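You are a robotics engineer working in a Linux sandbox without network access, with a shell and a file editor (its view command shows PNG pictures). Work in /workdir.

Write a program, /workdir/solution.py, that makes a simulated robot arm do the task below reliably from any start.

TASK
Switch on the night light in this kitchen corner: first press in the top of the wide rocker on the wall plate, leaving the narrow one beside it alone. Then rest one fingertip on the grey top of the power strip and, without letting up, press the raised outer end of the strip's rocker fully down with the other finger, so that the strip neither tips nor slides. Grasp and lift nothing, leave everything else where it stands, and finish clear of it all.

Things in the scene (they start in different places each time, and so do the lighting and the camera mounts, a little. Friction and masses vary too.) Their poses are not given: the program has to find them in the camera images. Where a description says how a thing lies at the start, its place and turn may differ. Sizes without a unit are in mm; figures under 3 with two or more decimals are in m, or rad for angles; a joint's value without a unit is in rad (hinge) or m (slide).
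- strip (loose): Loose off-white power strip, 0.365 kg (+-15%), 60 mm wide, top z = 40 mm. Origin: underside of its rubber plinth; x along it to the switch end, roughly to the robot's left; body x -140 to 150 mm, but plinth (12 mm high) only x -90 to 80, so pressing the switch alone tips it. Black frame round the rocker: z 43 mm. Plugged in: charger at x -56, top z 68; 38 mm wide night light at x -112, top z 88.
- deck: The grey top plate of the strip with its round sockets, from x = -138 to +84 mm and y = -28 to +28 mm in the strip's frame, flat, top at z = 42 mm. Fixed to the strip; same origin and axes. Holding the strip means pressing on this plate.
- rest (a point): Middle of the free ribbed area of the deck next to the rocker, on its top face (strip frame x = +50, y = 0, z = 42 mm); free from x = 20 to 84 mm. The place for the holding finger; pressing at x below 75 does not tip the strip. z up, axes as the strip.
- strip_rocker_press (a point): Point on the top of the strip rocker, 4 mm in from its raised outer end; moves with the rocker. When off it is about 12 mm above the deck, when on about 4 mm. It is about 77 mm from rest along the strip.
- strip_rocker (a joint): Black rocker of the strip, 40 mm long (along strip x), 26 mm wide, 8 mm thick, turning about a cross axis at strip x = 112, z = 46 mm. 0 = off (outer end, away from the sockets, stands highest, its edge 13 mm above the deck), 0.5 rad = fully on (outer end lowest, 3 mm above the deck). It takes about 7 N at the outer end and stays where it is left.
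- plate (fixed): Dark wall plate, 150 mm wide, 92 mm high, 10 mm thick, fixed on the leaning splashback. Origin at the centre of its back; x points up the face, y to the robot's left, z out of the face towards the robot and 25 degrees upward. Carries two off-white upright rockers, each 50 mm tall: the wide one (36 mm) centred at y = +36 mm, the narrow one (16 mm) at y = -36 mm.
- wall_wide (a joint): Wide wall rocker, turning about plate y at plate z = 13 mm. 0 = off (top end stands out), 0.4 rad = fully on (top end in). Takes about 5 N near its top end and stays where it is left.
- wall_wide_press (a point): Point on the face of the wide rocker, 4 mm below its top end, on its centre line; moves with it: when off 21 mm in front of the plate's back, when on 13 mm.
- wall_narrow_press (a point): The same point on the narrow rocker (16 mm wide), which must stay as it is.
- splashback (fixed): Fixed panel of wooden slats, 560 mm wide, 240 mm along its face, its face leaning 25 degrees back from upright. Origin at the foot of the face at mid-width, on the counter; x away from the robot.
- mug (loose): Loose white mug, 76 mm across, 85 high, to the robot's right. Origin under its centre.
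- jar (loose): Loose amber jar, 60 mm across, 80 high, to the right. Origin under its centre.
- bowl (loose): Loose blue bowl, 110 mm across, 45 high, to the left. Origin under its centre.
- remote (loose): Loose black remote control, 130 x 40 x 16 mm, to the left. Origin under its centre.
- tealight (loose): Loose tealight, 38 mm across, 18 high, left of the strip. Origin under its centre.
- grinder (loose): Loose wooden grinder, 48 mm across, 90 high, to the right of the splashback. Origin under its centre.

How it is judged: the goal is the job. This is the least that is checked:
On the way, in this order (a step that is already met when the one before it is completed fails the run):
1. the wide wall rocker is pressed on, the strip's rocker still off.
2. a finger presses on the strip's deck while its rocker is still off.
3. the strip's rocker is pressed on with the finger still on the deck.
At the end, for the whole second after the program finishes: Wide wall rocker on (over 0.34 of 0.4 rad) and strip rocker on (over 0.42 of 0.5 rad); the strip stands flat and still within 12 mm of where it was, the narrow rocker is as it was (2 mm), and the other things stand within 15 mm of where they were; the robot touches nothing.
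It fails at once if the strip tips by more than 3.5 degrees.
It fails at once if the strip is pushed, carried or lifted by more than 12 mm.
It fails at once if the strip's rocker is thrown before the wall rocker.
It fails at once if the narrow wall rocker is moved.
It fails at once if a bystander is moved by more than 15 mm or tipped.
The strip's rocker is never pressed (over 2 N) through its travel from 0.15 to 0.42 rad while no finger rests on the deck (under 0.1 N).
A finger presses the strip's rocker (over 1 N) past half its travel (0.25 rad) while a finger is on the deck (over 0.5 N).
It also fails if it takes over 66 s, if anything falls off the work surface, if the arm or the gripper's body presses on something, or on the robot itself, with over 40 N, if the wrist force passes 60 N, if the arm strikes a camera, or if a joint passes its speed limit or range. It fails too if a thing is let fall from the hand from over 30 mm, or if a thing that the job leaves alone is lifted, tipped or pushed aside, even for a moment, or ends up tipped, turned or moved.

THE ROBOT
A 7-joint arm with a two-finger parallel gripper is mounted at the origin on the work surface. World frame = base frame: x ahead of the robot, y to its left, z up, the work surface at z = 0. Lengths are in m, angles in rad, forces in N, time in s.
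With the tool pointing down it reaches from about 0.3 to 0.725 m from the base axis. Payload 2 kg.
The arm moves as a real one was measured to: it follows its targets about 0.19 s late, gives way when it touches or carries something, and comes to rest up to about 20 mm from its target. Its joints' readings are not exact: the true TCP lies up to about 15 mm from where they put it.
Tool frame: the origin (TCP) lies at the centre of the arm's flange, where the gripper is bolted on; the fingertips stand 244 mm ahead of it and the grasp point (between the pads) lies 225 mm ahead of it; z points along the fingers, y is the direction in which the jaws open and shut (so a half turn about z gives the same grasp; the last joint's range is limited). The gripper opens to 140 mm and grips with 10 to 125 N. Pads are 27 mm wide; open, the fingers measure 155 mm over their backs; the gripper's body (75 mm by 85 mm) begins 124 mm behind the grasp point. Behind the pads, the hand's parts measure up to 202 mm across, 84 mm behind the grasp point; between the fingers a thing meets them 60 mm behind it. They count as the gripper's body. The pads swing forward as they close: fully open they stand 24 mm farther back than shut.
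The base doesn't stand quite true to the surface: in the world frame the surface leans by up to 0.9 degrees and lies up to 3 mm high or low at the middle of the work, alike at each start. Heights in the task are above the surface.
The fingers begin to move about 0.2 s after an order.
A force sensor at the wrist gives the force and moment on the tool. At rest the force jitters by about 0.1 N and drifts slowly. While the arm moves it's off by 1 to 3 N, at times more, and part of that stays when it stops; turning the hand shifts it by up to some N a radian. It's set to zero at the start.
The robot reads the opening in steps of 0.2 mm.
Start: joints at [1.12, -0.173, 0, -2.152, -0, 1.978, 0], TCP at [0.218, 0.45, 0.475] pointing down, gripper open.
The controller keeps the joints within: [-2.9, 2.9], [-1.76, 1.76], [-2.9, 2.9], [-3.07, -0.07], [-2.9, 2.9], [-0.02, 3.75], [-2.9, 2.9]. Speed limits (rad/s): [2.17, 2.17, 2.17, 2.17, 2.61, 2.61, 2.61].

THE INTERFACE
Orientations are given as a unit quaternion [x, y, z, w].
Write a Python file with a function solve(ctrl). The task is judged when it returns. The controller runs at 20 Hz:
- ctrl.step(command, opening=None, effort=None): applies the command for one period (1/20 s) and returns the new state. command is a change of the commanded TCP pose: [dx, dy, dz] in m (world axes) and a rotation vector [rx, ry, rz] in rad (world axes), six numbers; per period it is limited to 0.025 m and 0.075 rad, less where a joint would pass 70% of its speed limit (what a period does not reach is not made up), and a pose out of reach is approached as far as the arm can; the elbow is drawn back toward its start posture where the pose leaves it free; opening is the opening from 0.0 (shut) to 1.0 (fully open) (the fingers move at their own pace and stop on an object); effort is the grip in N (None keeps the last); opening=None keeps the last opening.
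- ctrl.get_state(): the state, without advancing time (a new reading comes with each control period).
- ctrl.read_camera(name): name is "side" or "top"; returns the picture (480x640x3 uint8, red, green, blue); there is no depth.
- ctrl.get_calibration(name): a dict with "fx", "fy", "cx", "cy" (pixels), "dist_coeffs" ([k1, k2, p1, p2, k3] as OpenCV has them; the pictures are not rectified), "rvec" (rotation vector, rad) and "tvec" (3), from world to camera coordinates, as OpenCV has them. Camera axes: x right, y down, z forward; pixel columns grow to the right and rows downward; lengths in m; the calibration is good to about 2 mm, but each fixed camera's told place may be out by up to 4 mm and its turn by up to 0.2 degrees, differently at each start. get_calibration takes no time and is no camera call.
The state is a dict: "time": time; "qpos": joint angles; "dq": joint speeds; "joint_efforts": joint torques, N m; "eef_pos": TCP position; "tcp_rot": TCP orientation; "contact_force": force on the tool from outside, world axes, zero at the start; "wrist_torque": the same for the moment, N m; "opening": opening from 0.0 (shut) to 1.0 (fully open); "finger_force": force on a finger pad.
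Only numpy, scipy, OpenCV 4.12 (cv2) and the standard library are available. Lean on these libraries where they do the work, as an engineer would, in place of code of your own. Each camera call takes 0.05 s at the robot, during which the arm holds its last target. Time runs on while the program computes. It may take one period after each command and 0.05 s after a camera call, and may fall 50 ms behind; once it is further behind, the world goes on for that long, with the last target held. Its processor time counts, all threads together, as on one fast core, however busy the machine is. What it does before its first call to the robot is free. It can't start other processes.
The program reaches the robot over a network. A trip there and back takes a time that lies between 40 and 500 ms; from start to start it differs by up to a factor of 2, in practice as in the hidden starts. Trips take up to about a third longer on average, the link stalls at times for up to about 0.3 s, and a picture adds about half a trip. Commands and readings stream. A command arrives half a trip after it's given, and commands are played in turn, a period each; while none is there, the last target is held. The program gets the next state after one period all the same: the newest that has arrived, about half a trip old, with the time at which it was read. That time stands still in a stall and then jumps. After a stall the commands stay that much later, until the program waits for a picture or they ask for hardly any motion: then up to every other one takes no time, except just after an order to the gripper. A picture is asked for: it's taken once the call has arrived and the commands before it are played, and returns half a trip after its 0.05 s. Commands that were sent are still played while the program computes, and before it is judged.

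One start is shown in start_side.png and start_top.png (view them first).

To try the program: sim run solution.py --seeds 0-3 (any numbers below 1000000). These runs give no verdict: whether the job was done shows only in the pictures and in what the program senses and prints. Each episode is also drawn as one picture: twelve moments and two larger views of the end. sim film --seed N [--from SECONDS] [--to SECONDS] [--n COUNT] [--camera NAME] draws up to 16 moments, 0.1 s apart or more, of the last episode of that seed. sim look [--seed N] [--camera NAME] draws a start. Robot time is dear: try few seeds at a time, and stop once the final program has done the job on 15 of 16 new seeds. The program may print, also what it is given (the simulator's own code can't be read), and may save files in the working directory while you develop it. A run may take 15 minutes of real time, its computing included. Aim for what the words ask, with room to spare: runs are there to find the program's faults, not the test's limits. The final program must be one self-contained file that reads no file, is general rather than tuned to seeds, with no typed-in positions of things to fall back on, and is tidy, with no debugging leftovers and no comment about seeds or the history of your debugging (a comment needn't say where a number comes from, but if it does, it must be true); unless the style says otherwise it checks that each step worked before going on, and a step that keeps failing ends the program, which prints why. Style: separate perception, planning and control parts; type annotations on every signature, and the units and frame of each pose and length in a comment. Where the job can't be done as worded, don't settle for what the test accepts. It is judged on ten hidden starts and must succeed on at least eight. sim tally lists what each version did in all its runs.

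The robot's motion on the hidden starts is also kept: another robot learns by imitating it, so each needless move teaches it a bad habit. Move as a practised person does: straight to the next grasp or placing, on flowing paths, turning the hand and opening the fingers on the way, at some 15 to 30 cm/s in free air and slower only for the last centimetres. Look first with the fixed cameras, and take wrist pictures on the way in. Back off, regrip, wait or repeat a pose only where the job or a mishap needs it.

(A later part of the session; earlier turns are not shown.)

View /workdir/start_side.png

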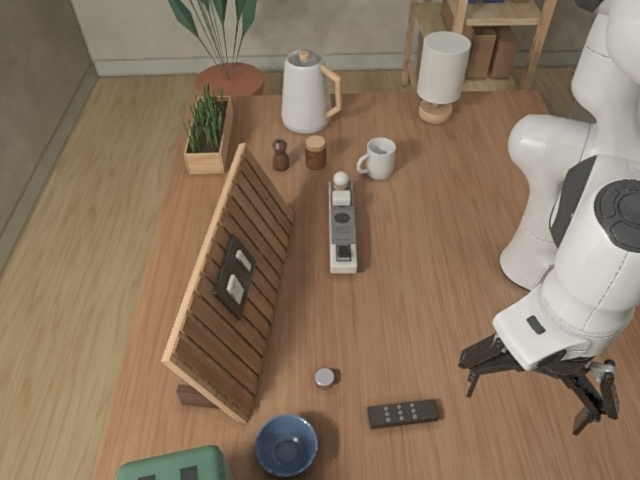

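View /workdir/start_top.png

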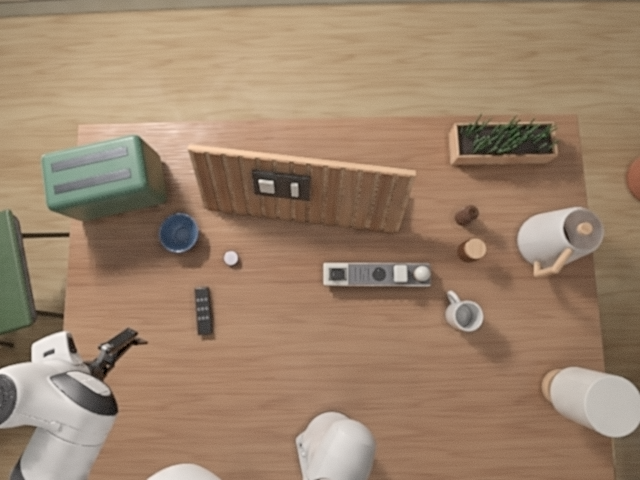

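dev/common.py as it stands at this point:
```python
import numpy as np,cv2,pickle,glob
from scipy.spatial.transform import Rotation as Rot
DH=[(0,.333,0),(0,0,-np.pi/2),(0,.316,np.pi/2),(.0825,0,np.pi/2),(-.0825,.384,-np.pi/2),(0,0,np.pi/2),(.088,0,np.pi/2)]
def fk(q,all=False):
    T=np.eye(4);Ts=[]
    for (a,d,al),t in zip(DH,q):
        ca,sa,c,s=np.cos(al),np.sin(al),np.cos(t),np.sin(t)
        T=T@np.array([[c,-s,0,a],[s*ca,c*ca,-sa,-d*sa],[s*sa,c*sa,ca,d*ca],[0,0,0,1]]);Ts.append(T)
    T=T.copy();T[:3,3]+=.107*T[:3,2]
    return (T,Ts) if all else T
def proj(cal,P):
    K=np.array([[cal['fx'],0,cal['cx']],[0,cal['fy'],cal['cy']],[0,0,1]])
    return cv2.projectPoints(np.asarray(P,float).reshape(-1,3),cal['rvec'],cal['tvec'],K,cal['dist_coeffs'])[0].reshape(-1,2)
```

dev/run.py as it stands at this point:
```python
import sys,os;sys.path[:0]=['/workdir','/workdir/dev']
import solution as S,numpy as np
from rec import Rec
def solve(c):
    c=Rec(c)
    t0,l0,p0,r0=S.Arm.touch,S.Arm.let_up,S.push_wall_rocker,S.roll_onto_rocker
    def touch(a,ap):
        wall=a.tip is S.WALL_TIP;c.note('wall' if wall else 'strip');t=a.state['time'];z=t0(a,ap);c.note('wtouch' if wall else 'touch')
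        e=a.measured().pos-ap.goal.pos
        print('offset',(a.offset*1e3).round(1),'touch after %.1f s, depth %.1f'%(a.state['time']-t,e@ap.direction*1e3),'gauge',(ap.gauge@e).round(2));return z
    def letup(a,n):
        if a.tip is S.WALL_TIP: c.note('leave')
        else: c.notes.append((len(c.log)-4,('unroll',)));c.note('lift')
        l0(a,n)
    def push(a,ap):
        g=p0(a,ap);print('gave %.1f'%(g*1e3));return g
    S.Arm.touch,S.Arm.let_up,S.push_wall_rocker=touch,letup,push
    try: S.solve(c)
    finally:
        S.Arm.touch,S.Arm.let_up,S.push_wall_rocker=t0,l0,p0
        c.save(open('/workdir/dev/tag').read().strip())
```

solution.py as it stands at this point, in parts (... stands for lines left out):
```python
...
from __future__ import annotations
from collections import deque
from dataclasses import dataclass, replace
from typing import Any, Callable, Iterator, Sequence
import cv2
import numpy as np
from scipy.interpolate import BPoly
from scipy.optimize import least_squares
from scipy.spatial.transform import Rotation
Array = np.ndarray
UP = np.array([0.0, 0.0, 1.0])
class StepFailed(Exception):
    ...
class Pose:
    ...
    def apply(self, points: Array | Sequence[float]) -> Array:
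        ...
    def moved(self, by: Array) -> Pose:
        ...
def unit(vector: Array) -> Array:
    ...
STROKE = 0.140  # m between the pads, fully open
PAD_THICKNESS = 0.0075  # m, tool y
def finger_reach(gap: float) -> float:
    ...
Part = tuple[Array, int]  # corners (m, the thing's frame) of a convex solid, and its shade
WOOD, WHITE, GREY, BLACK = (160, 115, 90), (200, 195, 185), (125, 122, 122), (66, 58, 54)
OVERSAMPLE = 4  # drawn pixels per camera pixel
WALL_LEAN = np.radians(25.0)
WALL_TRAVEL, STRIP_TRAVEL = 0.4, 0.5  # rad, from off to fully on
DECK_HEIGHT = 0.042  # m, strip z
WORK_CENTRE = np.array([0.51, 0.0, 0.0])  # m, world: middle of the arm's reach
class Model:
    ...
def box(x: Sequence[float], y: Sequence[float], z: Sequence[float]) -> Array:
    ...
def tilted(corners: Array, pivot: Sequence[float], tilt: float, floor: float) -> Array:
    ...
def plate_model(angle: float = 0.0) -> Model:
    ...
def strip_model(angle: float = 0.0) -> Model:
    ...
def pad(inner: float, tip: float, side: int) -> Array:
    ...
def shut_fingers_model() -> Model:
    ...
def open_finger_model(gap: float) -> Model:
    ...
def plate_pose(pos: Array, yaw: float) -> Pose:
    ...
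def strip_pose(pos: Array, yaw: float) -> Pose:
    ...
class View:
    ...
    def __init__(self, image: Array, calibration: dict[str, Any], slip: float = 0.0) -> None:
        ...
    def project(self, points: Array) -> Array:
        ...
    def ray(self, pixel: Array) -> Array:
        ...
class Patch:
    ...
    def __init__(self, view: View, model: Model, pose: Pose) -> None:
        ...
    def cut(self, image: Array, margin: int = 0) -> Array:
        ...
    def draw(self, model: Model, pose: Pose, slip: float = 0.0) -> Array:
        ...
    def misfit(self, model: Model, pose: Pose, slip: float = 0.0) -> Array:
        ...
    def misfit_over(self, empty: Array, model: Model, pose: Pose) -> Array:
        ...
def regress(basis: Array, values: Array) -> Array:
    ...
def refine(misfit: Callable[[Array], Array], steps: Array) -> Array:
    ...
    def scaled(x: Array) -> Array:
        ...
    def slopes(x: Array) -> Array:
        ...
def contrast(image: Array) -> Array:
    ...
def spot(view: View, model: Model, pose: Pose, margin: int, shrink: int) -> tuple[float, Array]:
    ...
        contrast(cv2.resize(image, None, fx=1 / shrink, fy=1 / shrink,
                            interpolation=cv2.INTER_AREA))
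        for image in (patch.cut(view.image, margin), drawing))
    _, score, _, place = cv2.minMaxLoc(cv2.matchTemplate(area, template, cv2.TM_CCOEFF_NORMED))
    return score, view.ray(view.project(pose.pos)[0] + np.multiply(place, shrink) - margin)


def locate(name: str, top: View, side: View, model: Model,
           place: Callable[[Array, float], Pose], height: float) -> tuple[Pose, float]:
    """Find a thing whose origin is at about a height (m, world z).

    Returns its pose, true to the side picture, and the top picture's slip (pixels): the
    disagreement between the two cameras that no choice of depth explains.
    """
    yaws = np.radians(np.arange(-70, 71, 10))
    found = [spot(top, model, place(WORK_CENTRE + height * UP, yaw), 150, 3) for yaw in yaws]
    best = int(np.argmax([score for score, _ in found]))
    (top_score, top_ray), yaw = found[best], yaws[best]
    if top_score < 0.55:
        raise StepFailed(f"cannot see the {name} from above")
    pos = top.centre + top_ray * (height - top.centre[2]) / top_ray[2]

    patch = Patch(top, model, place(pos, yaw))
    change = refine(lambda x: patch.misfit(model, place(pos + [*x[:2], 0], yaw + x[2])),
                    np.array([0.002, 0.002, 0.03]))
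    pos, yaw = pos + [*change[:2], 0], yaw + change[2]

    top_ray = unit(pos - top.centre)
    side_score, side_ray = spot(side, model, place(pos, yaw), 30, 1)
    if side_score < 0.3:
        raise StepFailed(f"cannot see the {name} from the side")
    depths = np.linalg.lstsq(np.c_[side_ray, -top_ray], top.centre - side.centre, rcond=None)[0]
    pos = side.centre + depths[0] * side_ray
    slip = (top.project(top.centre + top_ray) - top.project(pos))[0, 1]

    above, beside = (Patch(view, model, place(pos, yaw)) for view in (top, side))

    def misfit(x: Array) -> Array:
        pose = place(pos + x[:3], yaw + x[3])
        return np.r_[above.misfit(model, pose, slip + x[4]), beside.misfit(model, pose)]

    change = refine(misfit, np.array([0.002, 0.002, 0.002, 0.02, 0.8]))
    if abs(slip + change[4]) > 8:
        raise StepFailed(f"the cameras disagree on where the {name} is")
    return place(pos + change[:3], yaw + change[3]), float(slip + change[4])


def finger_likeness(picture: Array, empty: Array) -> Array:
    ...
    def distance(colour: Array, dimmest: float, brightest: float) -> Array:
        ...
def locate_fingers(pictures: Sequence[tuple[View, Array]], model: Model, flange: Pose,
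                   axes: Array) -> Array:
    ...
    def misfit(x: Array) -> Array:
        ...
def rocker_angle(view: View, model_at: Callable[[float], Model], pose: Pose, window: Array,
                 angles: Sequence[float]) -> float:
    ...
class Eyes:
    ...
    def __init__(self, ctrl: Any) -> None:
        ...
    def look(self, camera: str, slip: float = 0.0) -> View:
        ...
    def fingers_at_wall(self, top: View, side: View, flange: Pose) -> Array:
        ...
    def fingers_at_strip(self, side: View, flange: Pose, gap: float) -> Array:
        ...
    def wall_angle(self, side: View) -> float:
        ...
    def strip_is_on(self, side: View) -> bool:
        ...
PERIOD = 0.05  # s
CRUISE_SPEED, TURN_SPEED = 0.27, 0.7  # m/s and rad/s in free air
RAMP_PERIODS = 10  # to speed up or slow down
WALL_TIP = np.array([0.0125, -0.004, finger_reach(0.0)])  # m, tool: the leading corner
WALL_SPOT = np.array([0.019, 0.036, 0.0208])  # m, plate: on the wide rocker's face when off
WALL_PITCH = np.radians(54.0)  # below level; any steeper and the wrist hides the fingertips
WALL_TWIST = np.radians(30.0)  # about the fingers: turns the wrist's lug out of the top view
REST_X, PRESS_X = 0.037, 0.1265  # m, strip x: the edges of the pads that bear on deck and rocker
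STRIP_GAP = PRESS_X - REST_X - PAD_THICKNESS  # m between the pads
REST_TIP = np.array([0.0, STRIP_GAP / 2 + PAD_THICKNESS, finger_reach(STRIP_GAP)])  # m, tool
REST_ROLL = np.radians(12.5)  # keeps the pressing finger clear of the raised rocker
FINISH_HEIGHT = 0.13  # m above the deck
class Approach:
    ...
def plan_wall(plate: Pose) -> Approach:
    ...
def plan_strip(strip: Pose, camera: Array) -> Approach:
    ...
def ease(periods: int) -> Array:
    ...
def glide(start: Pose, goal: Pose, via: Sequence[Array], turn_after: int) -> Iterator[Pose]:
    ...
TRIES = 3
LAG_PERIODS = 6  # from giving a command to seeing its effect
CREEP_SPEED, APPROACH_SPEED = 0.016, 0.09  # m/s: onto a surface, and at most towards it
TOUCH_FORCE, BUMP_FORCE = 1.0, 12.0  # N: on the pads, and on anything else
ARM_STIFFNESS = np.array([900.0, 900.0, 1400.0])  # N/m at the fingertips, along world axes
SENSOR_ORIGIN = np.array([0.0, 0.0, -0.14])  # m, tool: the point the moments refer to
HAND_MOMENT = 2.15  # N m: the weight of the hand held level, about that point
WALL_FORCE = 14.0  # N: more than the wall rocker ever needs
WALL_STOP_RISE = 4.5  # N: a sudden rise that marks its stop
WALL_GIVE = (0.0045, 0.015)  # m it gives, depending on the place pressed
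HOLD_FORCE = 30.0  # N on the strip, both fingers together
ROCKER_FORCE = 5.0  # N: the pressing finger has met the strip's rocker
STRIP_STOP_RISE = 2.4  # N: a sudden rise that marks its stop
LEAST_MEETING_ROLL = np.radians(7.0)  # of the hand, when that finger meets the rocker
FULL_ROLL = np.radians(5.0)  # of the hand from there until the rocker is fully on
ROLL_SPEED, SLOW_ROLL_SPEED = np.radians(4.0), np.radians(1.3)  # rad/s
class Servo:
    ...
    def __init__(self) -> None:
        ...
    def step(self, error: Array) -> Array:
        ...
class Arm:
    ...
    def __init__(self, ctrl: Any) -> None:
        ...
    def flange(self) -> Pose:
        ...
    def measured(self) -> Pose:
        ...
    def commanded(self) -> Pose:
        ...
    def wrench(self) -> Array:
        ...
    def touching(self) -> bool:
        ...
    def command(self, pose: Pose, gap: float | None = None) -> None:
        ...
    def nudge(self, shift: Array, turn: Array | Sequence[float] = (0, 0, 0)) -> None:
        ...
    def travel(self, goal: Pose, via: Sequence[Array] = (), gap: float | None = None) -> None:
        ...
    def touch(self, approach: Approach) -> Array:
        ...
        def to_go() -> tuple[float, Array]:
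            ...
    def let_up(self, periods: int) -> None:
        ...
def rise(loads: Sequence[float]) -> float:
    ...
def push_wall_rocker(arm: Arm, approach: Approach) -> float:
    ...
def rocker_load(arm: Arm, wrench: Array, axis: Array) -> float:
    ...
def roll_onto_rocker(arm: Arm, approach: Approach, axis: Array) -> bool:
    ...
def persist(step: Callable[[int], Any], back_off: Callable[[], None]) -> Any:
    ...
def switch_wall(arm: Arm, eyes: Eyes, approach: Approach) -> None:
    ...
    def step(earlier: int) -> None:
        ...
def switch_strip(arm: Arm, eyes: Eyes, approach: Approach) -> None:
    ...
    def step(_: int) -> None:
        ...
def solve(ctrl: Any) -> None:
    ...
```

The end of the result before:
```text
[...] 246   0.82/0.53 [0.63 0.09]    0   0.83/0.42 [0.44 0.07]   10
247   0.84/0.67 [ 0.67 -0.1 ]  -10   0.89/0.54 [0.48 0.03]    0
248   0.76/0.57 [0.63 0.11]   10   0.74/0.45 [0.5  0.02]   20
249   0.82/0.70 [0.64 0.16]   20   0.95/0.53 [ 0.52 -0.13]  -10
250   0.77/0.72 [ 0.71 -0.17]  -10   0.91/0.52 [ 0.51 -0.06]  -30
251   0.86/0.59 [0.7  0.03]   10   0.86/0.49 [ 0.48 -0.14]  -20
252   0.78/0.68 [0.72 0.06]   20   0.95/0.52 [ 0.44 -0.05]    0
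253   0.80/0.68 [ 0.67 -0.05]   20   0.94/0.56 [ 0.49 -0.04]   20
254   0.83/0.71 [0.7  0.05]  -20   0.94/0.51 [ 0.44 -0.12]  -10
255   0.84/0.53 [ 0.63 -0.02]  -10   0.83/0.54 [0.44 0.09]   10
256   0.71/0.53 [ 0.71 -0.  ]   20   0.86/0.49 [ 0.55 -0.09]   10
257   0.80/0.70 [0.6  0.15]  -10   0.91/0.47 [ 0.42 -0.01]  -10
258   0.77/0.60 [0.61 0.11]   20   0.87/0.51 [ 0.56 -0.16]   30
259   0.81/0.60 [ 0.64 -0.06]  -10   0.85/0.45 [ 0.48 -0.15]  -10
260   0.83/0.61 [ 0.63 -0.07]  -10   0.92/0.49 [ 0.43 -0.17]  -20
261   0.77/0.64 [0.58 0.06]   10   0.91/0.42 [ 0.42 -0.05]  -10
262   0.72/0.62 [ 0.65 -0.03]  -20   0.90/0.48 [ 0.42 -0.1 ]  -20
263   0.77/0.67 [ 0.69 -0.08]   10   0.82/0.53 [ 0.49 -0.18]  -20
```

```bash
cd /workdir && cat > dev/t22.py <<'E'
import sys,time;sys.path[:0]=['dev','.']
from common import *
import sol_r8 as S
np.set_printoptions(suppress=True,linewidth=250,precision=2)
cal=pickle.load(open('data/r7_206240.pkl','rb'))['cal']['top']
yaws = np.radians(np.arange(-70, 71, 10))
fs=sorted(glob.glob('looks/*_top.png'),key=lambda f:int(f[6:].split('_')[0]))
V=[S.View(cv2.imread(f)[...,::-1].copy(),cal) for f in fs];ids=np.array([int(f[6:-8]) for f in fs])
def mk(w,log=True):
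    def c(im):
        t=im.sum(2)+30
        return np.float32(np.dstack([np.log(t) if log else t/350,w*(im[...,0]-im[...,2])/t]))
    return c
def cands(v,m,pl,h):
    F=[S.spot(v,m,pl(S.WORK_CENTRE+h*S.UP,y),150,3) for y in yaws]
    return np.array([a for a,_ in F]),np.array([v.centre+r*(h-v.centre[2])/r[2] for _,r in F])
for name,m,pl,h in(('plate',S.plate_model(),S.plate_pose,.13),('strip',S.strip_model(),S.strip_pose,0)):
    S.contrast=mk(5);T=[]
    for v in V:
        s,P=cands(v,m,pl,h);s[P[:,0]<.33]=0;T.append(P[s.argmax()])
    for w,log in((5,1),(3,1),(2,1),(1,1),(3,0),(2,0)):
        S.contrast=mk(w,log);o=[]
        for v,t in zip(V,T):
            s,P=cands(v,m,pl,h);near=np.linalg.norm(P-t,axis=1)<.04
            s2=np.array([S.spot(v,m,pl(p,y),4,1)[0] for p,y in zip(P,yaws)])
            o.append([near.sum()]+[np.r_[0,x[k]].max() for x in(s,s2) for k in(near,~near)])
        o=np.array(o);k=ids!=25 if name=='strip' else ids>=0;o=o[k];m1=o[:,1]-o[:,2];m2=o[:,3]-o[:,4]
        print(name,w,log,'n>=%d'%o[:,0].min(),'coarse',np.sort(m1)[:4],ids[k][np.argsort(m1)[:4]],'true min %.2f false max %.2f'%(o[:,1].min(),o[:,2].max()),'| fine',np.sort(m2)[:4],'true min %.2f false max %.2f'%(o[:,3].min(),o[:,4].max()),flush=True)
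E
OMP_NUM_THREADS=1 python3 dev/t22.py
```

```text
plate 5 1 n>=4 coarse [-0.07 -0.01 -0.    0.  ] [209 106  25 239] true min 0.65 false max 0.72 | fine [0.05 0.06 0.08 0.09] true min 0.70 false max 0.72
plate 3 1 n>=4 coarse [-0.09 -0.04 -0.03 -0.  ] [209 106 239  25] true min 0.57 false max 0.68 | fine [0.07 0.08 0.08 0.1 ] true min 0.63 false max 0.66
plate 2 1 n>=4 coarse [-0.09 -0.05 -0.05  0.  ] [209 239 106  25] true min 0.53 false max 0.66 | fine [0.05 0.08 0.08 0.09] true min 0.60 false max 0.63
plate 1 1 n>=3 coarse [-0.1  -0.07 -0.06 -0.  ] [209 239 106 250] true min 0.51 false max 0.65 | fine [0.02 0.08 0.08 0.09] true min 0.57 false max 0.65
plate 3 0 n>=4 coarse [-0.13 -0.01  0.01  0.02] [209 106 239  25] true min 0.53 false max 0.67 | fine [0.08 0.09 0.09 0.09] true min 0.59 false max 0.63
plate 2 0 n>=4 coarse [-0.13 -0.02 -0.    0.01] [209 106 239  32] true min 0.49 false max 0.64 | fine [0.07 0.09 0.09 0.1 ] true min 0.56 false max 0.58
strip 5 1 n>=3 coarse [0.2  0.24 0.24 0.25] [209  16 236 212] true min 0.74 false max 0.57 | fine [0.28 0.28 0.29 0.3 ] true min 0.75 false max 0.54
strip 3 1 n>=3 coarse [0.12 0.16 0.18 0.19] [209  16 236   5] true min 0.61 false max 0.50 | fine [0.19 0.21 0.24 0.24] true min 0.63 false max 0.49
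strip 2 1 n>=3 coarse [0.07 0.09 0.12 0.13] [209  16   5 212] true min 0.51 false max 0.52 | fine [0.11 0.13 0.14 0.15] true min 0.53 false max 0.50
strip 1 1 n>=1 coarse [-0.07 -0.03  0.    0.  ] [209 236   5 212] true min 0.34 false max 0.56 | fine [-0.05  0.03  0.03  0.04] true min 0.35 false max 0.53
strip 3 0 n>=3 coarse [0.17 0.19 0.21 0.23] [209  16 212 263] true min 0.62 false max 0.51 | fine [0.22 0.23 0.25 0.25] true min 0.64 false max 0.52
strip 2 0 n>=3 coarse [0.1  0.12 0.12 0.14] [212   5 209 263] true min 0.52 false max 0.55 | fine [0.13 0.15 0.16 0.16] true min 0.56 false max 0.53
```

```bash
cd /workdir && python3 - <<'E'
s=open('solution.py').read()
a=s.index('def locate(name');b=s.index('    patch = Patch(top, model, place(pos, yaw))')
s=s[:a]+'''def search(top: View, side: View, model: Model, place: Callable[[Array, float], Pose],
           height: float) -> tuple[float, Array, float]:
    """Rough place (m, world) and yaw (rad) of a thing at about a height (m, world z), after
    its correlation from above. Each yaw's best match from above is drawn afresh at its own
    place and checked in both pictures, which weeds out things that merely look alike."""
    candidates = []
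    for yaw in np.radians(np.arange(-70, 71, 10)):
        _, ray = spot(top, model, place(WORK_CENTRE + height * UP, yaw), 150, 3)
        pos = top.centre + ray * (height - top.centre[2]) / ray[2]
        above, _ = spot(top, model, place(pos, yaw), 4, 1)
        beside, _ = spot(side, model, place(pos, yaw), 30, 2)
        candidates.append((above + beside / 2, above, pos, yaw))
    return max(candidates, key=lambda candidate: candidate[0])[1:]


def locate(name: str, top: View, side: View, model: Model,
           place: Callable[[Array, float], Pose], height: float) -> tuple[Pose, float]:
    """Find a thing whose origin is at about a height (m, world z).

    Returns its pose, true to the side picture, and the top picture's slip (pixels): the
    disagreement between the two cameras that no choice of depth explains.
    """
    top_score, pos, yaw = search(top, side, model, place, height)
    if top_score < 0.58:
        raise StepFailed(f"cannot see the {name} from above")

'''+s[b:]
open('solution.py','w').write(s)
E
for s in 209 239 250 42 32 213 206 207 227 249 258 235; do p=$(sim look --seed $s --camera side | sed 's/picture: //'); mv $p looks/${s}_side.png; done
cat > dev/t23.py <<'E'
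import sys,time,os;sys.path[:0]=['dev','.']
from common import *
import solution as S, sol_r8 as O
cv2.setNumThreads(1)
np.set_printoptions(suppress=True,linewidth=250,precision=2)
cal=pickle.load(open('data/r7_206240.pkl','rb'))['cal']
items={}
for f in sorted(glob.glob('data/r*.pkl')):
    d=pickle.load(open(f,'rb'));P={}
    for p in d['pics']: P.setdefault(p[0],p[1])
    items[f[8:14]]=[S.View(P[n],d['cal'][n]) for n in('top','side')]
for s in (209,239,250,42,32,213,206,207,227,249,258,235,25,17,2,10):
    items['look%d'%s]=[S.View(cv2.imread(f'looks/{s}_{n}.png')[...,::-1].copy(),cal[n]) for n in('top','side')]
sp=S.spot
for k,(top,side) in items.items():
    o=[k];t=time.process_time()
    for m,pl,h in((S.plate_model(),S.plate_pose,.13),(S.strip_model(),S.strip_pose,0)):
        L=[]
        def spot(v,m,p,a,b):
            r=sp(v,m,p,a,b);L.append((r[0],*p.pos));return r
        S.spot=spot;sc,pos,yaw=S.search(top,side,m,pl,h);S.spot=sp
        L=np.array(L).reshape(-1,3,4);tot=L[:,1,0]+L[:,2,0]/2;far=np.linalg.norm(L[:,1,1:]-pos,axis=1)>.05
        o.append('%.2f side %.2f margin %.2f %s %3.0f'%(sc,L[tot.argmax(),2,0],tot.max()-np.r_[0,tot[far]].max(),pos[:2],np.degrees(yaw)))
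        if k[0]!='l':
            try:
                a,sa=S.locate('x',top,side,m,pl,h);o.append('slip %.1f'%sa);b,sb=O.locate('x',top,side,m,pl,h);o.append('d %.2f mm %.2f'%(np.linalg.norm(a.pos-b.pos)*1e3,np.degrees((a.rot*b.rot.inv()).magnitude())))
            except Exception as e:o.append(str(e))
    print(*o,sep=' | ')
top,side=items['206240']
for M in(S,O):
    t=time.process_time();M.locate('x',top,side,S.plate_model(),S.plate_pose,.13);M.locate('x',top,side,S.strip_model(),S.strip_pose,0);print(time.process_time()-t)
E
OMP_NUM_THREADS=1 python3 dev/t23.py
```

```text
199720 | 0.79 side 0.66 margin 0.42 [0.6  0.08]  20 | slip -0.2 | d 0.00 mm 0.00 | 0.87 side 0.92 margin 0.57 [0.43 0.02]  10 | slip -0.1 | d 0.00 mm 0.00
178580 | 0.89 side 0.88 margin 0.60 [0.71 0.04] -10 | slip -2.5 | d 0.00 mm 0.00 | 0.94 side 0.92 margin 0.65 [0.43 0.01]  10 | slip -2.1 | d 0.00 mm 0.00
195575 | 0.82 side 0.65 margin 0.43 [ 0.67 -0.  ]  10 | slip 0.4 | d 0.00 mm 0.00 | 0.77 side 0.87 margin 0.50 [ 0.5  -0.14]  30 | slip 0.4 | d 0.00 mm 0.00
200352 | 0.87 side 0.76 margin 0.32 [0.69 0.05] -10 | slip 2.2 | d 0.00 mm 0.00 | 0.81 side 0.84 margin 0.50 [ 0.5  -0.01]   0 | slip 2.3 | d 0.00 mm 0.00
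203291 | 0.83 side 0.80 margin 0.47 [0.68 0.23]  20 | slip -0.7 | d 0.00 mm 0.00 | 0.88 side 0.90 margin 0.70 [ 0.57 -0.18] -10 | slip -0.4 | d 0.00 mm 0.00
198280 | 0.87 side 0.72 margin 0.50 [0.64 0.22]  10 | slip 0.4 | d 0.00 mm 0.00 | 0.91 side 0.89 margin 0.66 [0.55 0.  ]  10 | slip 0.2 | d 0.00 mm 0.00
217722 | 0.76 side 0.61 margin 0.47 [ 0.61 -0.05]  10 | slip -0.3 | d 0.00 mm 0.00 | 0.91 side 0.90 margin 0.70 [ 0.44 -0.14]   0 | slip -0.3 | d 0.00 mm 0.00
196973 | 0.81 side 0.70 margin 0.22 [ 0.67 -0.03] -10 | slip 1.4 | d 0.00 mm 0.00 | 0.84 side 0.82 margin 0.52 [ 0.39 -0.19] -20 | slip 1.8 | d 0.00 mm 0.00
211670 | 0.84 side 0.83 margin 0.40 [ 0.63 -0.01] -10 | slip 2.9 | d 0.00 mm 0.00 | 0.89 side 0.94 margin 0.65 [ 0.47 -0.13]   0 | slip 3.2 | d 0.00 mm 0.00
176310 | 0.81 side 0.55 margin 0.34 [0.71 0.02]  30 | slip -0.6 | d 0.00 mm 0.00 | 0.94 side 0.92 margin 0.72 [ 0.52 -0.12]  10 | slip -0.6 | d 0.00 mm 0.00
182308 | 0.83 side 0.90 margin 0.54 [ 0.54 -0.22] -30 | slip -1.5 | d 0.00 mm 0.00 | 0.82 side 0.91 margin 0.55 [0.45 0.09]  20 | slip -0.6 | d 0.00 mm 0.00
198274 | 0.72 side 0.58 margin 0.37 [0.56 0.13]  20 | slip -3.1 | d 0.00 mm 0.00 | 0.90 side 0.92 margin 0.73 [ 0.45 -0.13]   0 | slip -2.7 | d 0.00 mm 0.00
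224239 | 0.85 side 0.82 margin 0.23 [0.71 0.11]   0 | slip 2.4 | d 0.00 mm 0.00 | 0.87 side 0.89 margin 0.58 [ 0.4 -0.2] -50 | slip 3.0 | d 0.00 mm 0.00
219983 | 0.70 side 0.72 margin 0.23 [ 0.49 -0.17] -20 | slip 0.4 | d 0.00 mm 0.00 | 0.44 side 0.49 margin 0.05 [0.23 0.34] -60 | cannot see the x from above
186064 | 0.88 side 0.89 margin 0.67 [ 0.66 -0.13] -20 | slip 0.5 | d 0.00 mm 0.00 | 0.91 side 0.93 margin 0.65 [ 0.45 -0.08] -30 | slip 0.4 | d 0.00 mm 0.00
200742 | 0.85 side 0.80 margin 0.49 [0.71 0.11] -10 | slip -1.0 | d 0.00 mm 0.00 | 0.84 side 0.91 margin 0.65 [0.46 0.1 ]   0 | slip -0.8 | d 0.00 mm 0.00
206240 | 0.88 side 0.85 margin 0.68 [0.68 0.15]  10 | slip 0.6 | d 0.18 mm 0.04 | 0.80 side 0.78 margin 0.55 [0.48 0.1 ]  10 | slip 0.4 | d 0.00 mm 0.00
213263 | 0.89 side 0.90 margin 0.68 [ 0.59 -0.  ] -10 | slip -0.3 | d 0.00 mm 0.00 | 0.87 side 0.88 margin 0.61 [0.45 0.02] -10 | slip 0.0 | d 0.00 mm 0.00
177578 | 0.88 side 0.89 margin 0.68 [ 0.68 -0.08]   0 | slip -1.3 | d 0.00 mm 0.00 | 0.90 side 0.89 margin 0.61 [ 0.5  -0.02]  10 | slip -1.3 | d 0.00 mm 0.00
195388 | 0.85 side 0.75 margin 0.53 [0.66 0.06]  10 | slip 0.6 | d 0.00 mm 0.00 | 0.91 side 0.92 margin 0.61 [ 0.45 -0.16]   0 | slip 0.2 | d 0.00 mm 0.00
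205611 | 0.71 side 0.54 margin 0.26 [0.66 0.14]  10 | slip -0.4 | cannot see the x from the side | 0.85 side 0.87 margin 0.58 [ 0.42 -0.11] -10 | slip -0.1 | d 0.00 mm 0.00
215512 | 0.87 side 0.80 margin 0.59 [ 0.7  -0.09] -20 | slip 0.3 | d 0.00 mm 0.00 | 0.84 side 0.82 margin 0.55 [0.44 0.01]   0 | slip -0.3 | d 0.00 mm 0.00
look209 | 0.70 side 0.71 margin 0.35 [ 0.69 -0.16] -20 | 0.78 side 0.81 margin 0.45 [0.58 0.01] -20
look239 | 0.74 side 0.58 margin 0.15 [0.69 0.15]  20 | 0.85 side 0.90 margin 0.55 [ 0.56 -0.21]  20
look250 | 0.86 side 0.83 margin 0.42 [ 0.71 -0.17] -10 | 0.91 side 0.78 margin 0.55 [ 0.51 -0.06] -30
look42 | 0.79 side 0.76 margin 0.21 [ 0.68 -0.21] -20 | 0.81 side 0.88 margin 0.51 [ 0.53 -0.03]  10
look32 | 0.79 side 0.72 margin 0.46 [0.71 0.06]  20 | 0.85 side 0.96 margin 0.64 [0.57 0.02]  20
look213 | 0.74 side 0.58 margin 0.13 [ 0.56 -0.05]  10 | 0.93 side 0.92 margin 0.71 [ 0.35 -0.21] -20
look206 | 0.83 side 0.72 margin 0.58 [0.63 0.13]  20 | 0.90 side 0.93 margin 0.74 [ 0.52 -0.02]  20
look207 | 0.82 side 0.53 margin 0.34 [0.58 0.19]  20 | 0.87 side 0.86 margin 0.62 [ 0.52 -0.19]   0
look227 | 0.82 side 0.51 margin 0.38 [0.61 0.12]  20 | 0.80 side 0.75 margin 0.54 [ 0.45 -0.1 ] -10
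look249 | 0.84 side 0.73 margin 0.49 [0.64 0.16]  20 | 0.94 side 0.92 margin 0.70 [ 0.52 -0.13] -10
look258 | 0.77 side 0.50 margin 0.30 [0.61 0.11]  20 | 0.88 side 0.81 margin 0.57 [ 0.56 -0.16]  30
look235 | 0.83 side 0.55 margin 0.57 [0.65 0.09]  20 | 0.83 side 0.86 margin 0.55 [ 0.55 -0.2 ]  20
look25 | 0.71 side 0.72 margin 0.23 [ 0.51 -0.19] -20 | 0.45 side 0.48 margin 0.06 [0.24 0.31] -60
look17 | 0.88 side 0.85 margin 0.67 [ 0.61 -0.22] -20 | 0.79 side 0.87 margin 0.54 [ 0.46 -0.03] -10
look2 | 0.81 side 0.69 margin 0.37 [0.64 0.09]  10 | 0.80 side 0.86 margin 0.50 [ 0.52 -0.14]  20
look10 | 0.89 side 0.81 margin 0.49 [0.74 0.01]   0 | 0.86 side 0.93 margin 0.60 [ 0.56 -0.04]   0
1.5579067480000077
0.8866457890000135
```

```bash
cd /workdir && python3 - <<'E'
s=open('solution.py').read()
old=s[s.index('    """Rough place (m, world) and yaw'):s.index('    candidates = []')]
new='''    """The correlation from above, rough place (m, world) and yaw (rad) of a thing whose
    origin is at about a height (m, world z). Each yaw's best match from above is drawn afresh
    at its own place and checked in both pictures, which weeds out things that look alike."""
'''
open('solution.py','w').write(s.replace(old,new))
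E
md5sum solution.py; echo r9 > dev/tag; sim run dev/run.py --seeds 106,207,258 2>&1 | tail -60; OMP_NUM_THREADS=1 python3 dev/rep.py data/r9* | cut -c1-20,100-
```

```text
c1f7b1fa6cd0e8bbb76714472311ae8d  solution.py
seed 106: ran (21.0 s, 0.47 s of it while the program computed)
  peaks (forces smoothed over 0.04 s; joint_speed as a share of its limit): {'wrist_N': 29.87, 'joint_speed': 0.43}
  printed:
    offset [ -5.8  -0.8 -10.5] touch after 2.3 s, depth -0.3 gauge [-0.29  0.01]
    gave 7.7
    offset [ -7.5   0.5 -11.5] touch after 2.9 s, depth 6.2 gauge [ 0.02 -0.09]
    Both rockers are on.
    saved r9 205611
seed 207: ran (19.78 s, 0.41 s of it while the program computed)
  peaks (forces smoothed over 0.04 s; joint_speed as a share of its limit): {'wrist_N': 29.48, 'joint_speed': 0.48}
  printed:
    offset [ -4.1  -1.8 -12.8] touch after 2.0 s, depth -3.0 gauge [-0.3  -0.08]
    gave 8.7
    offset [ -2.6   1.9 -16.4] touch after 2.7 s, depth 4.1 gauge [ 1.23 -0.19]
    Both rockers are on.
    saved r9 209458
seed 258: ran (20.85 s, 0.97 s of it while the program computed)
  peaks (forces smoothed over 0.04 s; joint_speed as a share of its limit): {'wrist_N': 28.78, 'joint_speed': 0.45}
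  printed:
    offset [-3.  -0.6 -8.5] touch after 2.3 s, depth 0.2 gauge [-0.26 -0.05]
    gave 7.0
    offset [ -3.7   2.4 -11.3] touch after 2.5 s, depth 0.1 gauge [ 0.98 -0.49]
    Both rockers are on.
    saved r9 206677
seed 106 drawn, picture: /workdir/pics/film_41_106.png
seed 207 drawn, picture: /workdir/pics/film_41_207.png
seed 258 drawn, picture: /workdir/pics/film_41_258.png
3 run
r9_205611.pkl side [ 0.47 0.45 0.43 0.42 0.52 0.72 0.85 0.56 0.4  0.4  0.41 0.44 0.44 0.43 0.43 0.89] q4 -2.70 q6 3.10 wallF 6.0/12 ang 0.40 roll0 12.6 meet 7.8 travel 5.27 over 0.19 R 9.7->16.3 deck>14 lat 0.40 slid [-0.   -0.07] mark 12.0
r9_206677.pkl side [ 0.34 0.35 0.35 0.41 0.41 0.45 0.44 0.41 0.47 0.7  0.9  0.71 0.51 0.45 0.4  0.8 ] q4 -2.82 q6 3.13 wallF 6.6/15 ang 0.40 roll0 14.3 meet 7.7 travel 6.13 over 0.26 R 10.1->16.7 deck>14 lat 0.28 slid [-0.01  0.1 ] mark 11.5
r9_209458.pkl side [ 0.45 0.41 0.39 0.4  0.43 0.47 0.63 0.86 0.67 0.49 0.44 0.45 0.44 0.43 0.41 0.86] q4 -2.86 q6 3.12 wallF 5.6/12 ang 0.40 roll0 14.2 meet 7.4 travel 5.70 over 0.17 R 7.2->13.6 deck>17 lat 0.38 slid [0.05 0.04] mark 12.3
```

```bash
cd /workdir && OMP_NUM_THREADS=1 python3 dev/t5.py data/r9*; cat dev/roll.py; OMP_NUM_THREADS=1 python3 dev/roll.py data/r9_206677.pkl 2 | tail -60
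```

View /tmp/a.png

```text
data/r9_205611.pkl [ 0.102 -0.006] 0.084947518674702
data/r9_206677.pkl [ 0.078 -0.025] 0.041476579617805244
data/r9_209458.pkl [ 0.034 -0.025] 0.04885307585658685
import sys;sys.path[:0]=['dev','.']
from common import *
import solution as So
np.set_printoptions(suppress=True,linewidth=220,formatter={'float':lambda x:'%6.1f'%x})
d=pickle.load(open(sys.argv[1],'rb'));L=[s for _,_,s in d['log']];k=int(sys.argv[2])
N={a[0]:i for i,a in d['notes']}
R=Rot.from_quat([s['tcp_rot'] for s in L]);F=np.array([s['contact_force'] for s in L]);M=np.array([s['wrist_torque'] for s in L]);ff=np.array([s['finger_force'] for s in L]);dq=np.abs([s['dq'] for s in L]).max(1)
ok=(ff==0)&(dq<.15)
A=np.stack([np.cross(R.apply(e),[0,0,-1])-np.cross(R[0].apply(e),[0,0,-1]) for e in np.eye(3)],-1)
c=np.linalg.lstsq(A[ok].reshape(-1,3),M[ok].ravel())[0];print(c.round(3).tolist());M=M-A@c
t=N['touch'];F0=np.median(F[t-11:t-1],0);M0=np.median(M[t-11:t-1],0)
y=-R[t].apply([0,1,0]);S=Rot.from_euler('z',np.arctan2(y[1],y[0]))
s0=d['pics'][0][2];r=Rot.from_quat(s0['tcp_rot']);p=s0['eef_pos'].copy();P0=R[t].apply(So.REST_TIP)+L[t]['eef_pos']
for i,(cm,o,s) in enumerate(d['log']):
    r=Rot.from_rotvec(cm[3:])*r;p=p+cm[:3]
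    if i<N['strip'] or i>N['lift']+8 or i%k: continue
    f=F[i]-F0;m=M[i]-M0-np.cross(R[i].apply(So.REST_TIP),f);ro=lambda r:np.degrees(np.arcsin(-r.apply([0,1,0])[2]))
    print(i,'%.2f'%s['time'],'F',S.inv().apply(f),'M/83mm',S.inv().apply(m)/.083,'ff %5.2f'%(ff[i]*2),'roll %5.2f %5.2f %5.2f'%(ro(R[i]),ro(r),ro(R[i])-ro(r)),S.inv().apply(R[i].apply(So.REST_TIP)+s['eef_pos']-P0)*1e3,S.inv().apply(r.apply(So.REST_TIP)+p-P0)*1e3,'%.1f'%(s['opening']*140))
210 12.31 F [  -0.1    0.3    0.0] M/83mm [  -0.9   -0.4   -0.1] ff  0.00 roll 14.04 13.37  0.67 [   2.7   -1.3    3.9] [  -8.8   -3.8    0.5] 82.1
212 12.41 F [  -0.1   -0.1    0.3] M/83mm [   0.4    0.0   -0.0] ff  0.00 roll 14.12 13.37  0.74 [   2.0   -1.0    2.7] [  -9.8   -2.9   -0.5] 82.1
214 12.51 F [  -0.1   -0.1   -0.1] M/83mm [   0.4   -0.4    0.0] ff  0.00 roll 14.19 13.37  0.82 [   1.4   -0.7    1.6] [ -10.8   -2.1   -1.3] 82.1
216 12.61 F [   0.1    0.1   -0.1] M/83mm [  -0.2    0.4    0.0] ff  0.00 roll 14.23 13.37  0.86 [   0.5   -0.2    0.5] [ -11.7   -1.3   -2.2] 82.1
218 12.71 F [   1.3    1.1    2.5] M/83mm [   0.6   -2.8    0.4] ff  2.27 roll 14.30 13.37  0.92 [   0.0    0.0    0.0] [ -12.0   -1.1   -7.7] 82.1
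220 12.81 F [   1.9    1.2    4.9] M/83mm [   0.7   -5.0    0.5] ff  4.65 roll 14.37 13.37  0.99 [  -0.1    0.1   -0.1] [ -11.3   -0.5  -13.8] 82.1
222 12.91 F [   2.2    1.5    7.5] M/83mm [   1.8   -6.1    0.7] ff  7.41 roll 14.45 13.37  1.07 [  -0.1    0.1   -0.3] [ -10.6   -0.1  -16.6] 82.1
224 13.01 F [   2.0    1.6   11.2] M/83mm [   2.1   -7.8    0.8] ff 10.90 roll 14.54 13.37  1.17 [  -0.1    0.2   -0.4] [ -10.3    0.3  -17.1] 82.1
226 13.11 F [   2.2    2.2   13.5] M/83mm [   2.5   -9.4    1.1] ff 13.38 roll 14.62 13.37  1.25 [  -0.1    0.2   -0.5] [ -10.0    0.7  -19.6] 82.1
228 13.21 F [   2.4    2.4   14.4] M/83mm [   2.8   -9.6    1.0] ff 14.19 roll 14.67 13.37  1.30 [  -0.2    0.2   -0.6] [  -9.4    1.4  -22.4] 82.1
230 13.31 F [   2.2    2.6   15.7] M/83mm [   3.3  -10.9    1.1] ff 15.40 roll 14.69 13.37  1.32 [  -0.2    0.2   -0.6] [  -8.8    2.1  -24.7] 82.1
232 13.42 F [   2.6    3.2   17.3] M/83mm [   3.4  -11.7    1.2] ff 17.07 roll 14.73 13.37  1.35 [  -0.2    0.2   -0.7] [  -8.3    2.8  -26.0] 82.1
234 13.51 F [   2.8    3.8   18.6] M/83mm [   2.9  -12.1    1.3] ff 18.17 roll 14.76 13.17  1.58 [  -0.2    0.2   -0.7] [  -7.7    3.5  -27.4] 82.1
236 13.62 F [   2.5    3.7   19.1] M/83mm [   3.6  -13.6    1.3] ff 18.85 roll 14.79 12.77  2.01 [  -0.3    0.2   -0.8] [  -7.0    4.5  -29.1] 82.1
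238 13.71 F [   3.1    4.0   19.9] M/83mm [   4.1  -14.0    1.4] ff 19.58 roll 14.80 12.37  2.42 [  -0.3    0.2   -0.8] [  -6.5    5.4  -30.6] 82.1
240 13.81 F [   3.5    4.4   21.6] M/83mm [   4.4  -14.4    1.5] ff 21.15 roll 14.70 11.97  2.73 [  -0.3    0.2   -0.8] [  -5.6    6.3  -31.8] 82.1
242 13.91 F [   3.4    4.4   22.3] M/83mm [   5.0  -15.2    1.4] ff 22.11 roll 14.42 11.57  2.84 [  -0.3    0.2   -0.9] [  -4.8    7.3  -32.6] 82.1
244 14.01 F [   3.4    4.0   22.8] M/83mm [   6.0  -15.2    1.1] ff 22.73 roll 14.01 11.17  2.83 [  -0.3    0.1   -0.8] [  -4.0    8.2  -33.6] 82.1
246 14.10 F [   3.1    3.8   23.4] M/83mm [   6.3  -15.9    0.8] ff 23.13 roll 13.58 10.77  2.81 [  -0.2    0.1   -0.8] [  -3.4    9.0  -34.7] 82.1
248 14.21 F [   3.1    3.8   24.0] M/83mm [   6.0  -15.7    0.5] ff 23.71 roll 13.06 10.37  2.68 [  -0.2    0.0   -0.8] [  -2.8    9.8  -35.5] 82.1
250 14.32 F [   3.2    3.9   24.7] M/83mm [   5.1  -15.4    0.3] ff 24.27 roll 12.52  9.97  2.55 [  -0.1   -0.0   -0.8] [  -2.0   10.8  -36.1] 82.1
252 14.41 F [   3.0    3.9   25.0] M/83mm [   4.8  -16.1    0.1] ff 24.63 roll 12.06  9.57  2.48 [  -0.1   -0.1   -0.7] [  -1.2   11.6  -36.8] 82.1
254 14.50 F [   3.2    3.7   25.1] M/83mm [   4.8  -15.3    0.0] ff 24.96 roll 11.58  9.17  2.41 [   0.0   -0.2   -0.7] [  -0.6   12.4  -37.5] 82.1
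256 14.61 F [   3.3    3.5   25.3] M/83mm [   4.9  -14.4    0.0] ff 25.29 roll 11.02  8.77  2.24 [   0.1   -0.2   -0.7] [   0.1   13.0  -38.2] 82.1
258 14.71 F [   3.2    2.9   26.0] M/83mm [   6.0  -14.7   -0.1] ff 25.62 roll 10.49  8.37  2.12 [   0.1   -0.3   -0.6] [   0.8   13.7  -38.7] 82.1
260 14.82 F [   3.1    2.7   26.1] M/83mm [   6.4  -14.8   -0.2] ff 25.97 roll  9.93  7.97  1.96 [   0.2   -0.4   -0.6] [   1.6   14.3  -39.2] 82.1
262 14.91 F [   3.0    2.7   26.2] M/83mm [   5.9  -15.0   -0.3] ff 26.17 roll  9.46  7.58  1.89 [   0.3   -0.4   -0.6] [   2.1   14.9  -39.7] 82.1
264 15.01 F [   2.9    2.5   26.6] M/83mm [   5.9  -15.0   -0.4] ff 26.37 roll  8.95  7.18  1.78 [   0.4   -0.5   -0.5] [   2.7   15.4  -40.3] 82.1
266 15.11 F [   2.8    2.2   27.1] M/83mm [   6.3  -15.5   -0.5] ff 26.65 roll  8.45  6.78  1.67 [   0.4   -0.6   -0.5] [   3.5   15.9  -40.7] 82.1
268 15.20 F [   2.9    2.3   27.3] M/83mm [   5.7  -15.0   -0.4] ff 26.88 roll  7.99  6.38  1.62 [   0.5   -0.6   -0.4] [   4.1   16.4  -41.0] 82.1
270 15.31 F [   2.2    1.9   27.8] M/83mm [   5.7  -19.7   -0.2] ff 27.44 roll  7.52  5.98  1.55 [   0.6   -0.7   -0.3] [   4.5   16.8  -41.3] 82.1
272 15.41 F [   2.3    2.0   27.6] M/83mm [   4.6  -20.1   -0.2] ff 27.27 roll  7.15  5.58  1.57 [   0.7   -0.7   -0.3] [   5.0   17.1  -41.7] 82.1
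274 15.51 F [   2.4    1.7   28.2] M/83mm [   5.1  -20.1   -0.2] ff 27.28 roll  6.73  5.18  1.55 [   0.8   -0.8   -0.2] [   5.5   17.5  -42.0] 82.1
276 15.61 F [   2.5    1.7   28.0] M/83mm [   4.7  -20.1   -0.3] ff 27.31 roll  6.29  4.78  1.51 [   0.9   -0.8   -0.2] [   6.1   18.0  -42.2] 82.1
278 15.71 F [   2.3    2.1   28.3] M/83mm [   3.0  -21.1   -0.1] ff 27.43 roll  5.84  4.51  1.33 [   1.1   -0.9   -0.1] [   6.7   18.4  -42.4] 82.1
280 15.81 F [   2.3    1.9   28.5] M/83mm [   2.8  -21.0   -0.3] ff 27.67 roll  5.38  4.38  1.00 [   1.2   -0.9   -0.1] [   7.1   18.9  -42.6] 82.1
282 15.91 F [   2.3    1.7   28.7] M/83mm [   3.2  -19.9   -0.2] ff 27.83 roll  4.92  4.25  0.67 [   1.3   -1.0   -0.0] [   7.6   19.3  -42.8] 82.1
284 16.01 F [   2.4    1.2   28.7] M/83mm [   3.9  -19.0   -0.5] ff 28.01 roll  4.56  4.12  0.44 [   1.3   -1.0    0.0] [   8.2   19.6  -43.0] 82.1
286 16.10 F [   2.2    1.1   28.4] M/83mm [   3.7  -19.3   -0.6] ff 28.07 roll  4.33  3.99  0.34 [   1.4   -1.1    0.0] [   8.8   19.8  -43.2] 82.1
288 16.22 F [   2.2    1.1   28.3] M/83mm [   3.5  -18.6   -0.7] ff 28.31 roll  4.07  3.86  0.21 [   1.4   -1.1    0.1] [   9.1   19.9  -43.5] 82.1
290 16.31 F [   2.0    0.8   28.4] M/83mm [   4.3  -18.8   -0.7] ff 28.43 roll  3.88  3.73  0.15 [   1.5   -1.1    0.1] [   9.6   20.2  -43.8] 82.1
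292 16.41 F [   1.9    0.8   28.8] M/83mm [   4.6  -18.9   -0.8] ff 28.67 roll  3.68  3.60  0.08 [   1.5   -1.1    0.1] [  10.0   20.3  -43.9] 82.1
294 16.52 F [   1.9    0.8   28.8] M/83mm [   4.5  -18.3   -0.8] ff 28.90 roll  3.47  3.47 -0.00 [   1.6   -1.2    0.1] [  10.5   20.5  -44.0] 82.1
296 16.61 F [   2.0    0.9   29.1] M/83mm [   3.8  -18.0   -0.8] ff 28.97 roll  3.30  3.34 -0.05 [   1.6   -1.2    0.1] [  10.8   20.7  -44.2] 82.1
298 16.71 F [   1.9    0.8   29.0] M/83mm [   4.1  -17.6   -0.8] ff 29.11 roll  3.11  3.21 -0.10 [   1.6   -1.2    0.1] [  11.3   20.9  -44.4] 82.1
300 16.81 F [   2.2    0.9   29.1] M/83mm [   3.8  -16.6   -0.8] ff 29.27 roll  2.92  3.08 -0.16 [   1.7   -1.2    0.1] [  11.7   21.1  -44.5] 82.1
302 16.91 F [   2.1    0.9   28.9] M/83mm [   3.5  -16.2   -0.7] ff 29.40 roll  2.74  2.95 -0.21 [   1.7   -1.3    0.2] [  12.2   21.2  -44.6] 82.1
304 17.01 F [   2.0    0.9   29.0] M/83mm [   3.4  -16.0   -0.8] ff 29.49 roll  2.56  2.82 -0.26 [   1.7   -1.3    0.2] [  12.6   21.4  -44.8] 82.1
306 17.11 F [   1.9    0.9   29.0] M/83mm [   3.4  -15.8   -0.7] ff 29.57 roll  2.37  2.69 -0.32 [   1.8   -1.3    0.2] [  13.2   21.6  -44.9] 82.1
308 17.21 F [   2.1    0.7   29.4] M/83mm [   3.7  -15.2   -0.8] ff 29.70 roll  2.19  2.56 -0.37 [   1.8   -1.3    0.2] [  13.6   21.7  -45.0] 82.1
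310 17.31 F [   2.2    0.6   29.1] M/83mm [   4.0  -14.3   -0.9] ff 29.75 roll  2.01  2.43 -0.42 [   1.8   -1.4    0.2] [  14.0   21.9  -45.1] 82.1
312 17.41 F [   1.8    0.7   29.2] M/83mm [   3.5  -15.1   -0.8] ff 29.75 roll  1.82  2.30 -0.48 [   1.8   -1.4    0.2] [  14.4   22.0  -45.3] 82.1
314 17.51 F [   1.6    0.4   29.0] M/83mm [   4.3  -15.1   -1.0] ff 29.80 roll  1.64  2.17 -0.53 [   1.9   -1.4    0.3] [  14.7   22.1  -45.4] 82.1
316 17.61 F [   1.1    0.3   29.1] M/83mm [   4.1  -16.9   -0.9] ff 29.71 roll  1.47  3.11 -1.63 [   1.9   -1.4    0.3] [  14.9   22.1  -45.5] 82.1
318 17.71 F [   0.9    0.3   29.4] M/83mm [   3.7  -19.1   -0.7] ff 29.94 roll  1.35  5.11 -3.76 [   2.0   -1.4    0.3] [  14.9   22.1  -45.5] 82.1
320 17.80 F [  -0.0    0.1   28.3] M/83mm [   2.5  -19.3   -0.5] ff 28.53 roll  1.29  6.11 -4.81 [   2.1   -1.4    0.4] [  12.7   18.2  -37.9] 82.1
322 17.92 F [   1.0   -0.6   27.5] M/83mm [   1.9  -16.8    1.9] ff 28.12 roll  1.37  6.11 -4.73 [   1.9   -1.3    0.4] [   8.4   10.4  -22.6] 82.1
324 18.01 F [   0.7   -2.5   19.1] M/83mm [  -4.6   -6.9    0.1] ff 19.05 roll  1.78  6.11 -4.33 [   1.6   -1.2    0.5] [   4.2    2.5   -7.3] 82.1
326 18.11 F [  -0.1   -2.6   10.1] M/83mm [  -5.3   -2.9   -0.3] ff 10.05 roll  2.41  6.11 -3.70 [   1.4   -1.3    0.7] [   2.0   -1.4    0.6] 82.1
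328 18.21 F [  -1.6   -1.5    3.0] M/83mm [  -3.8   -1.6   -0.1] ff  3.00 roll  3.16  6.11 -2.95 [   1.2   -1.4    0.9] [   2.0   -1.4    3.4] 82.1
```

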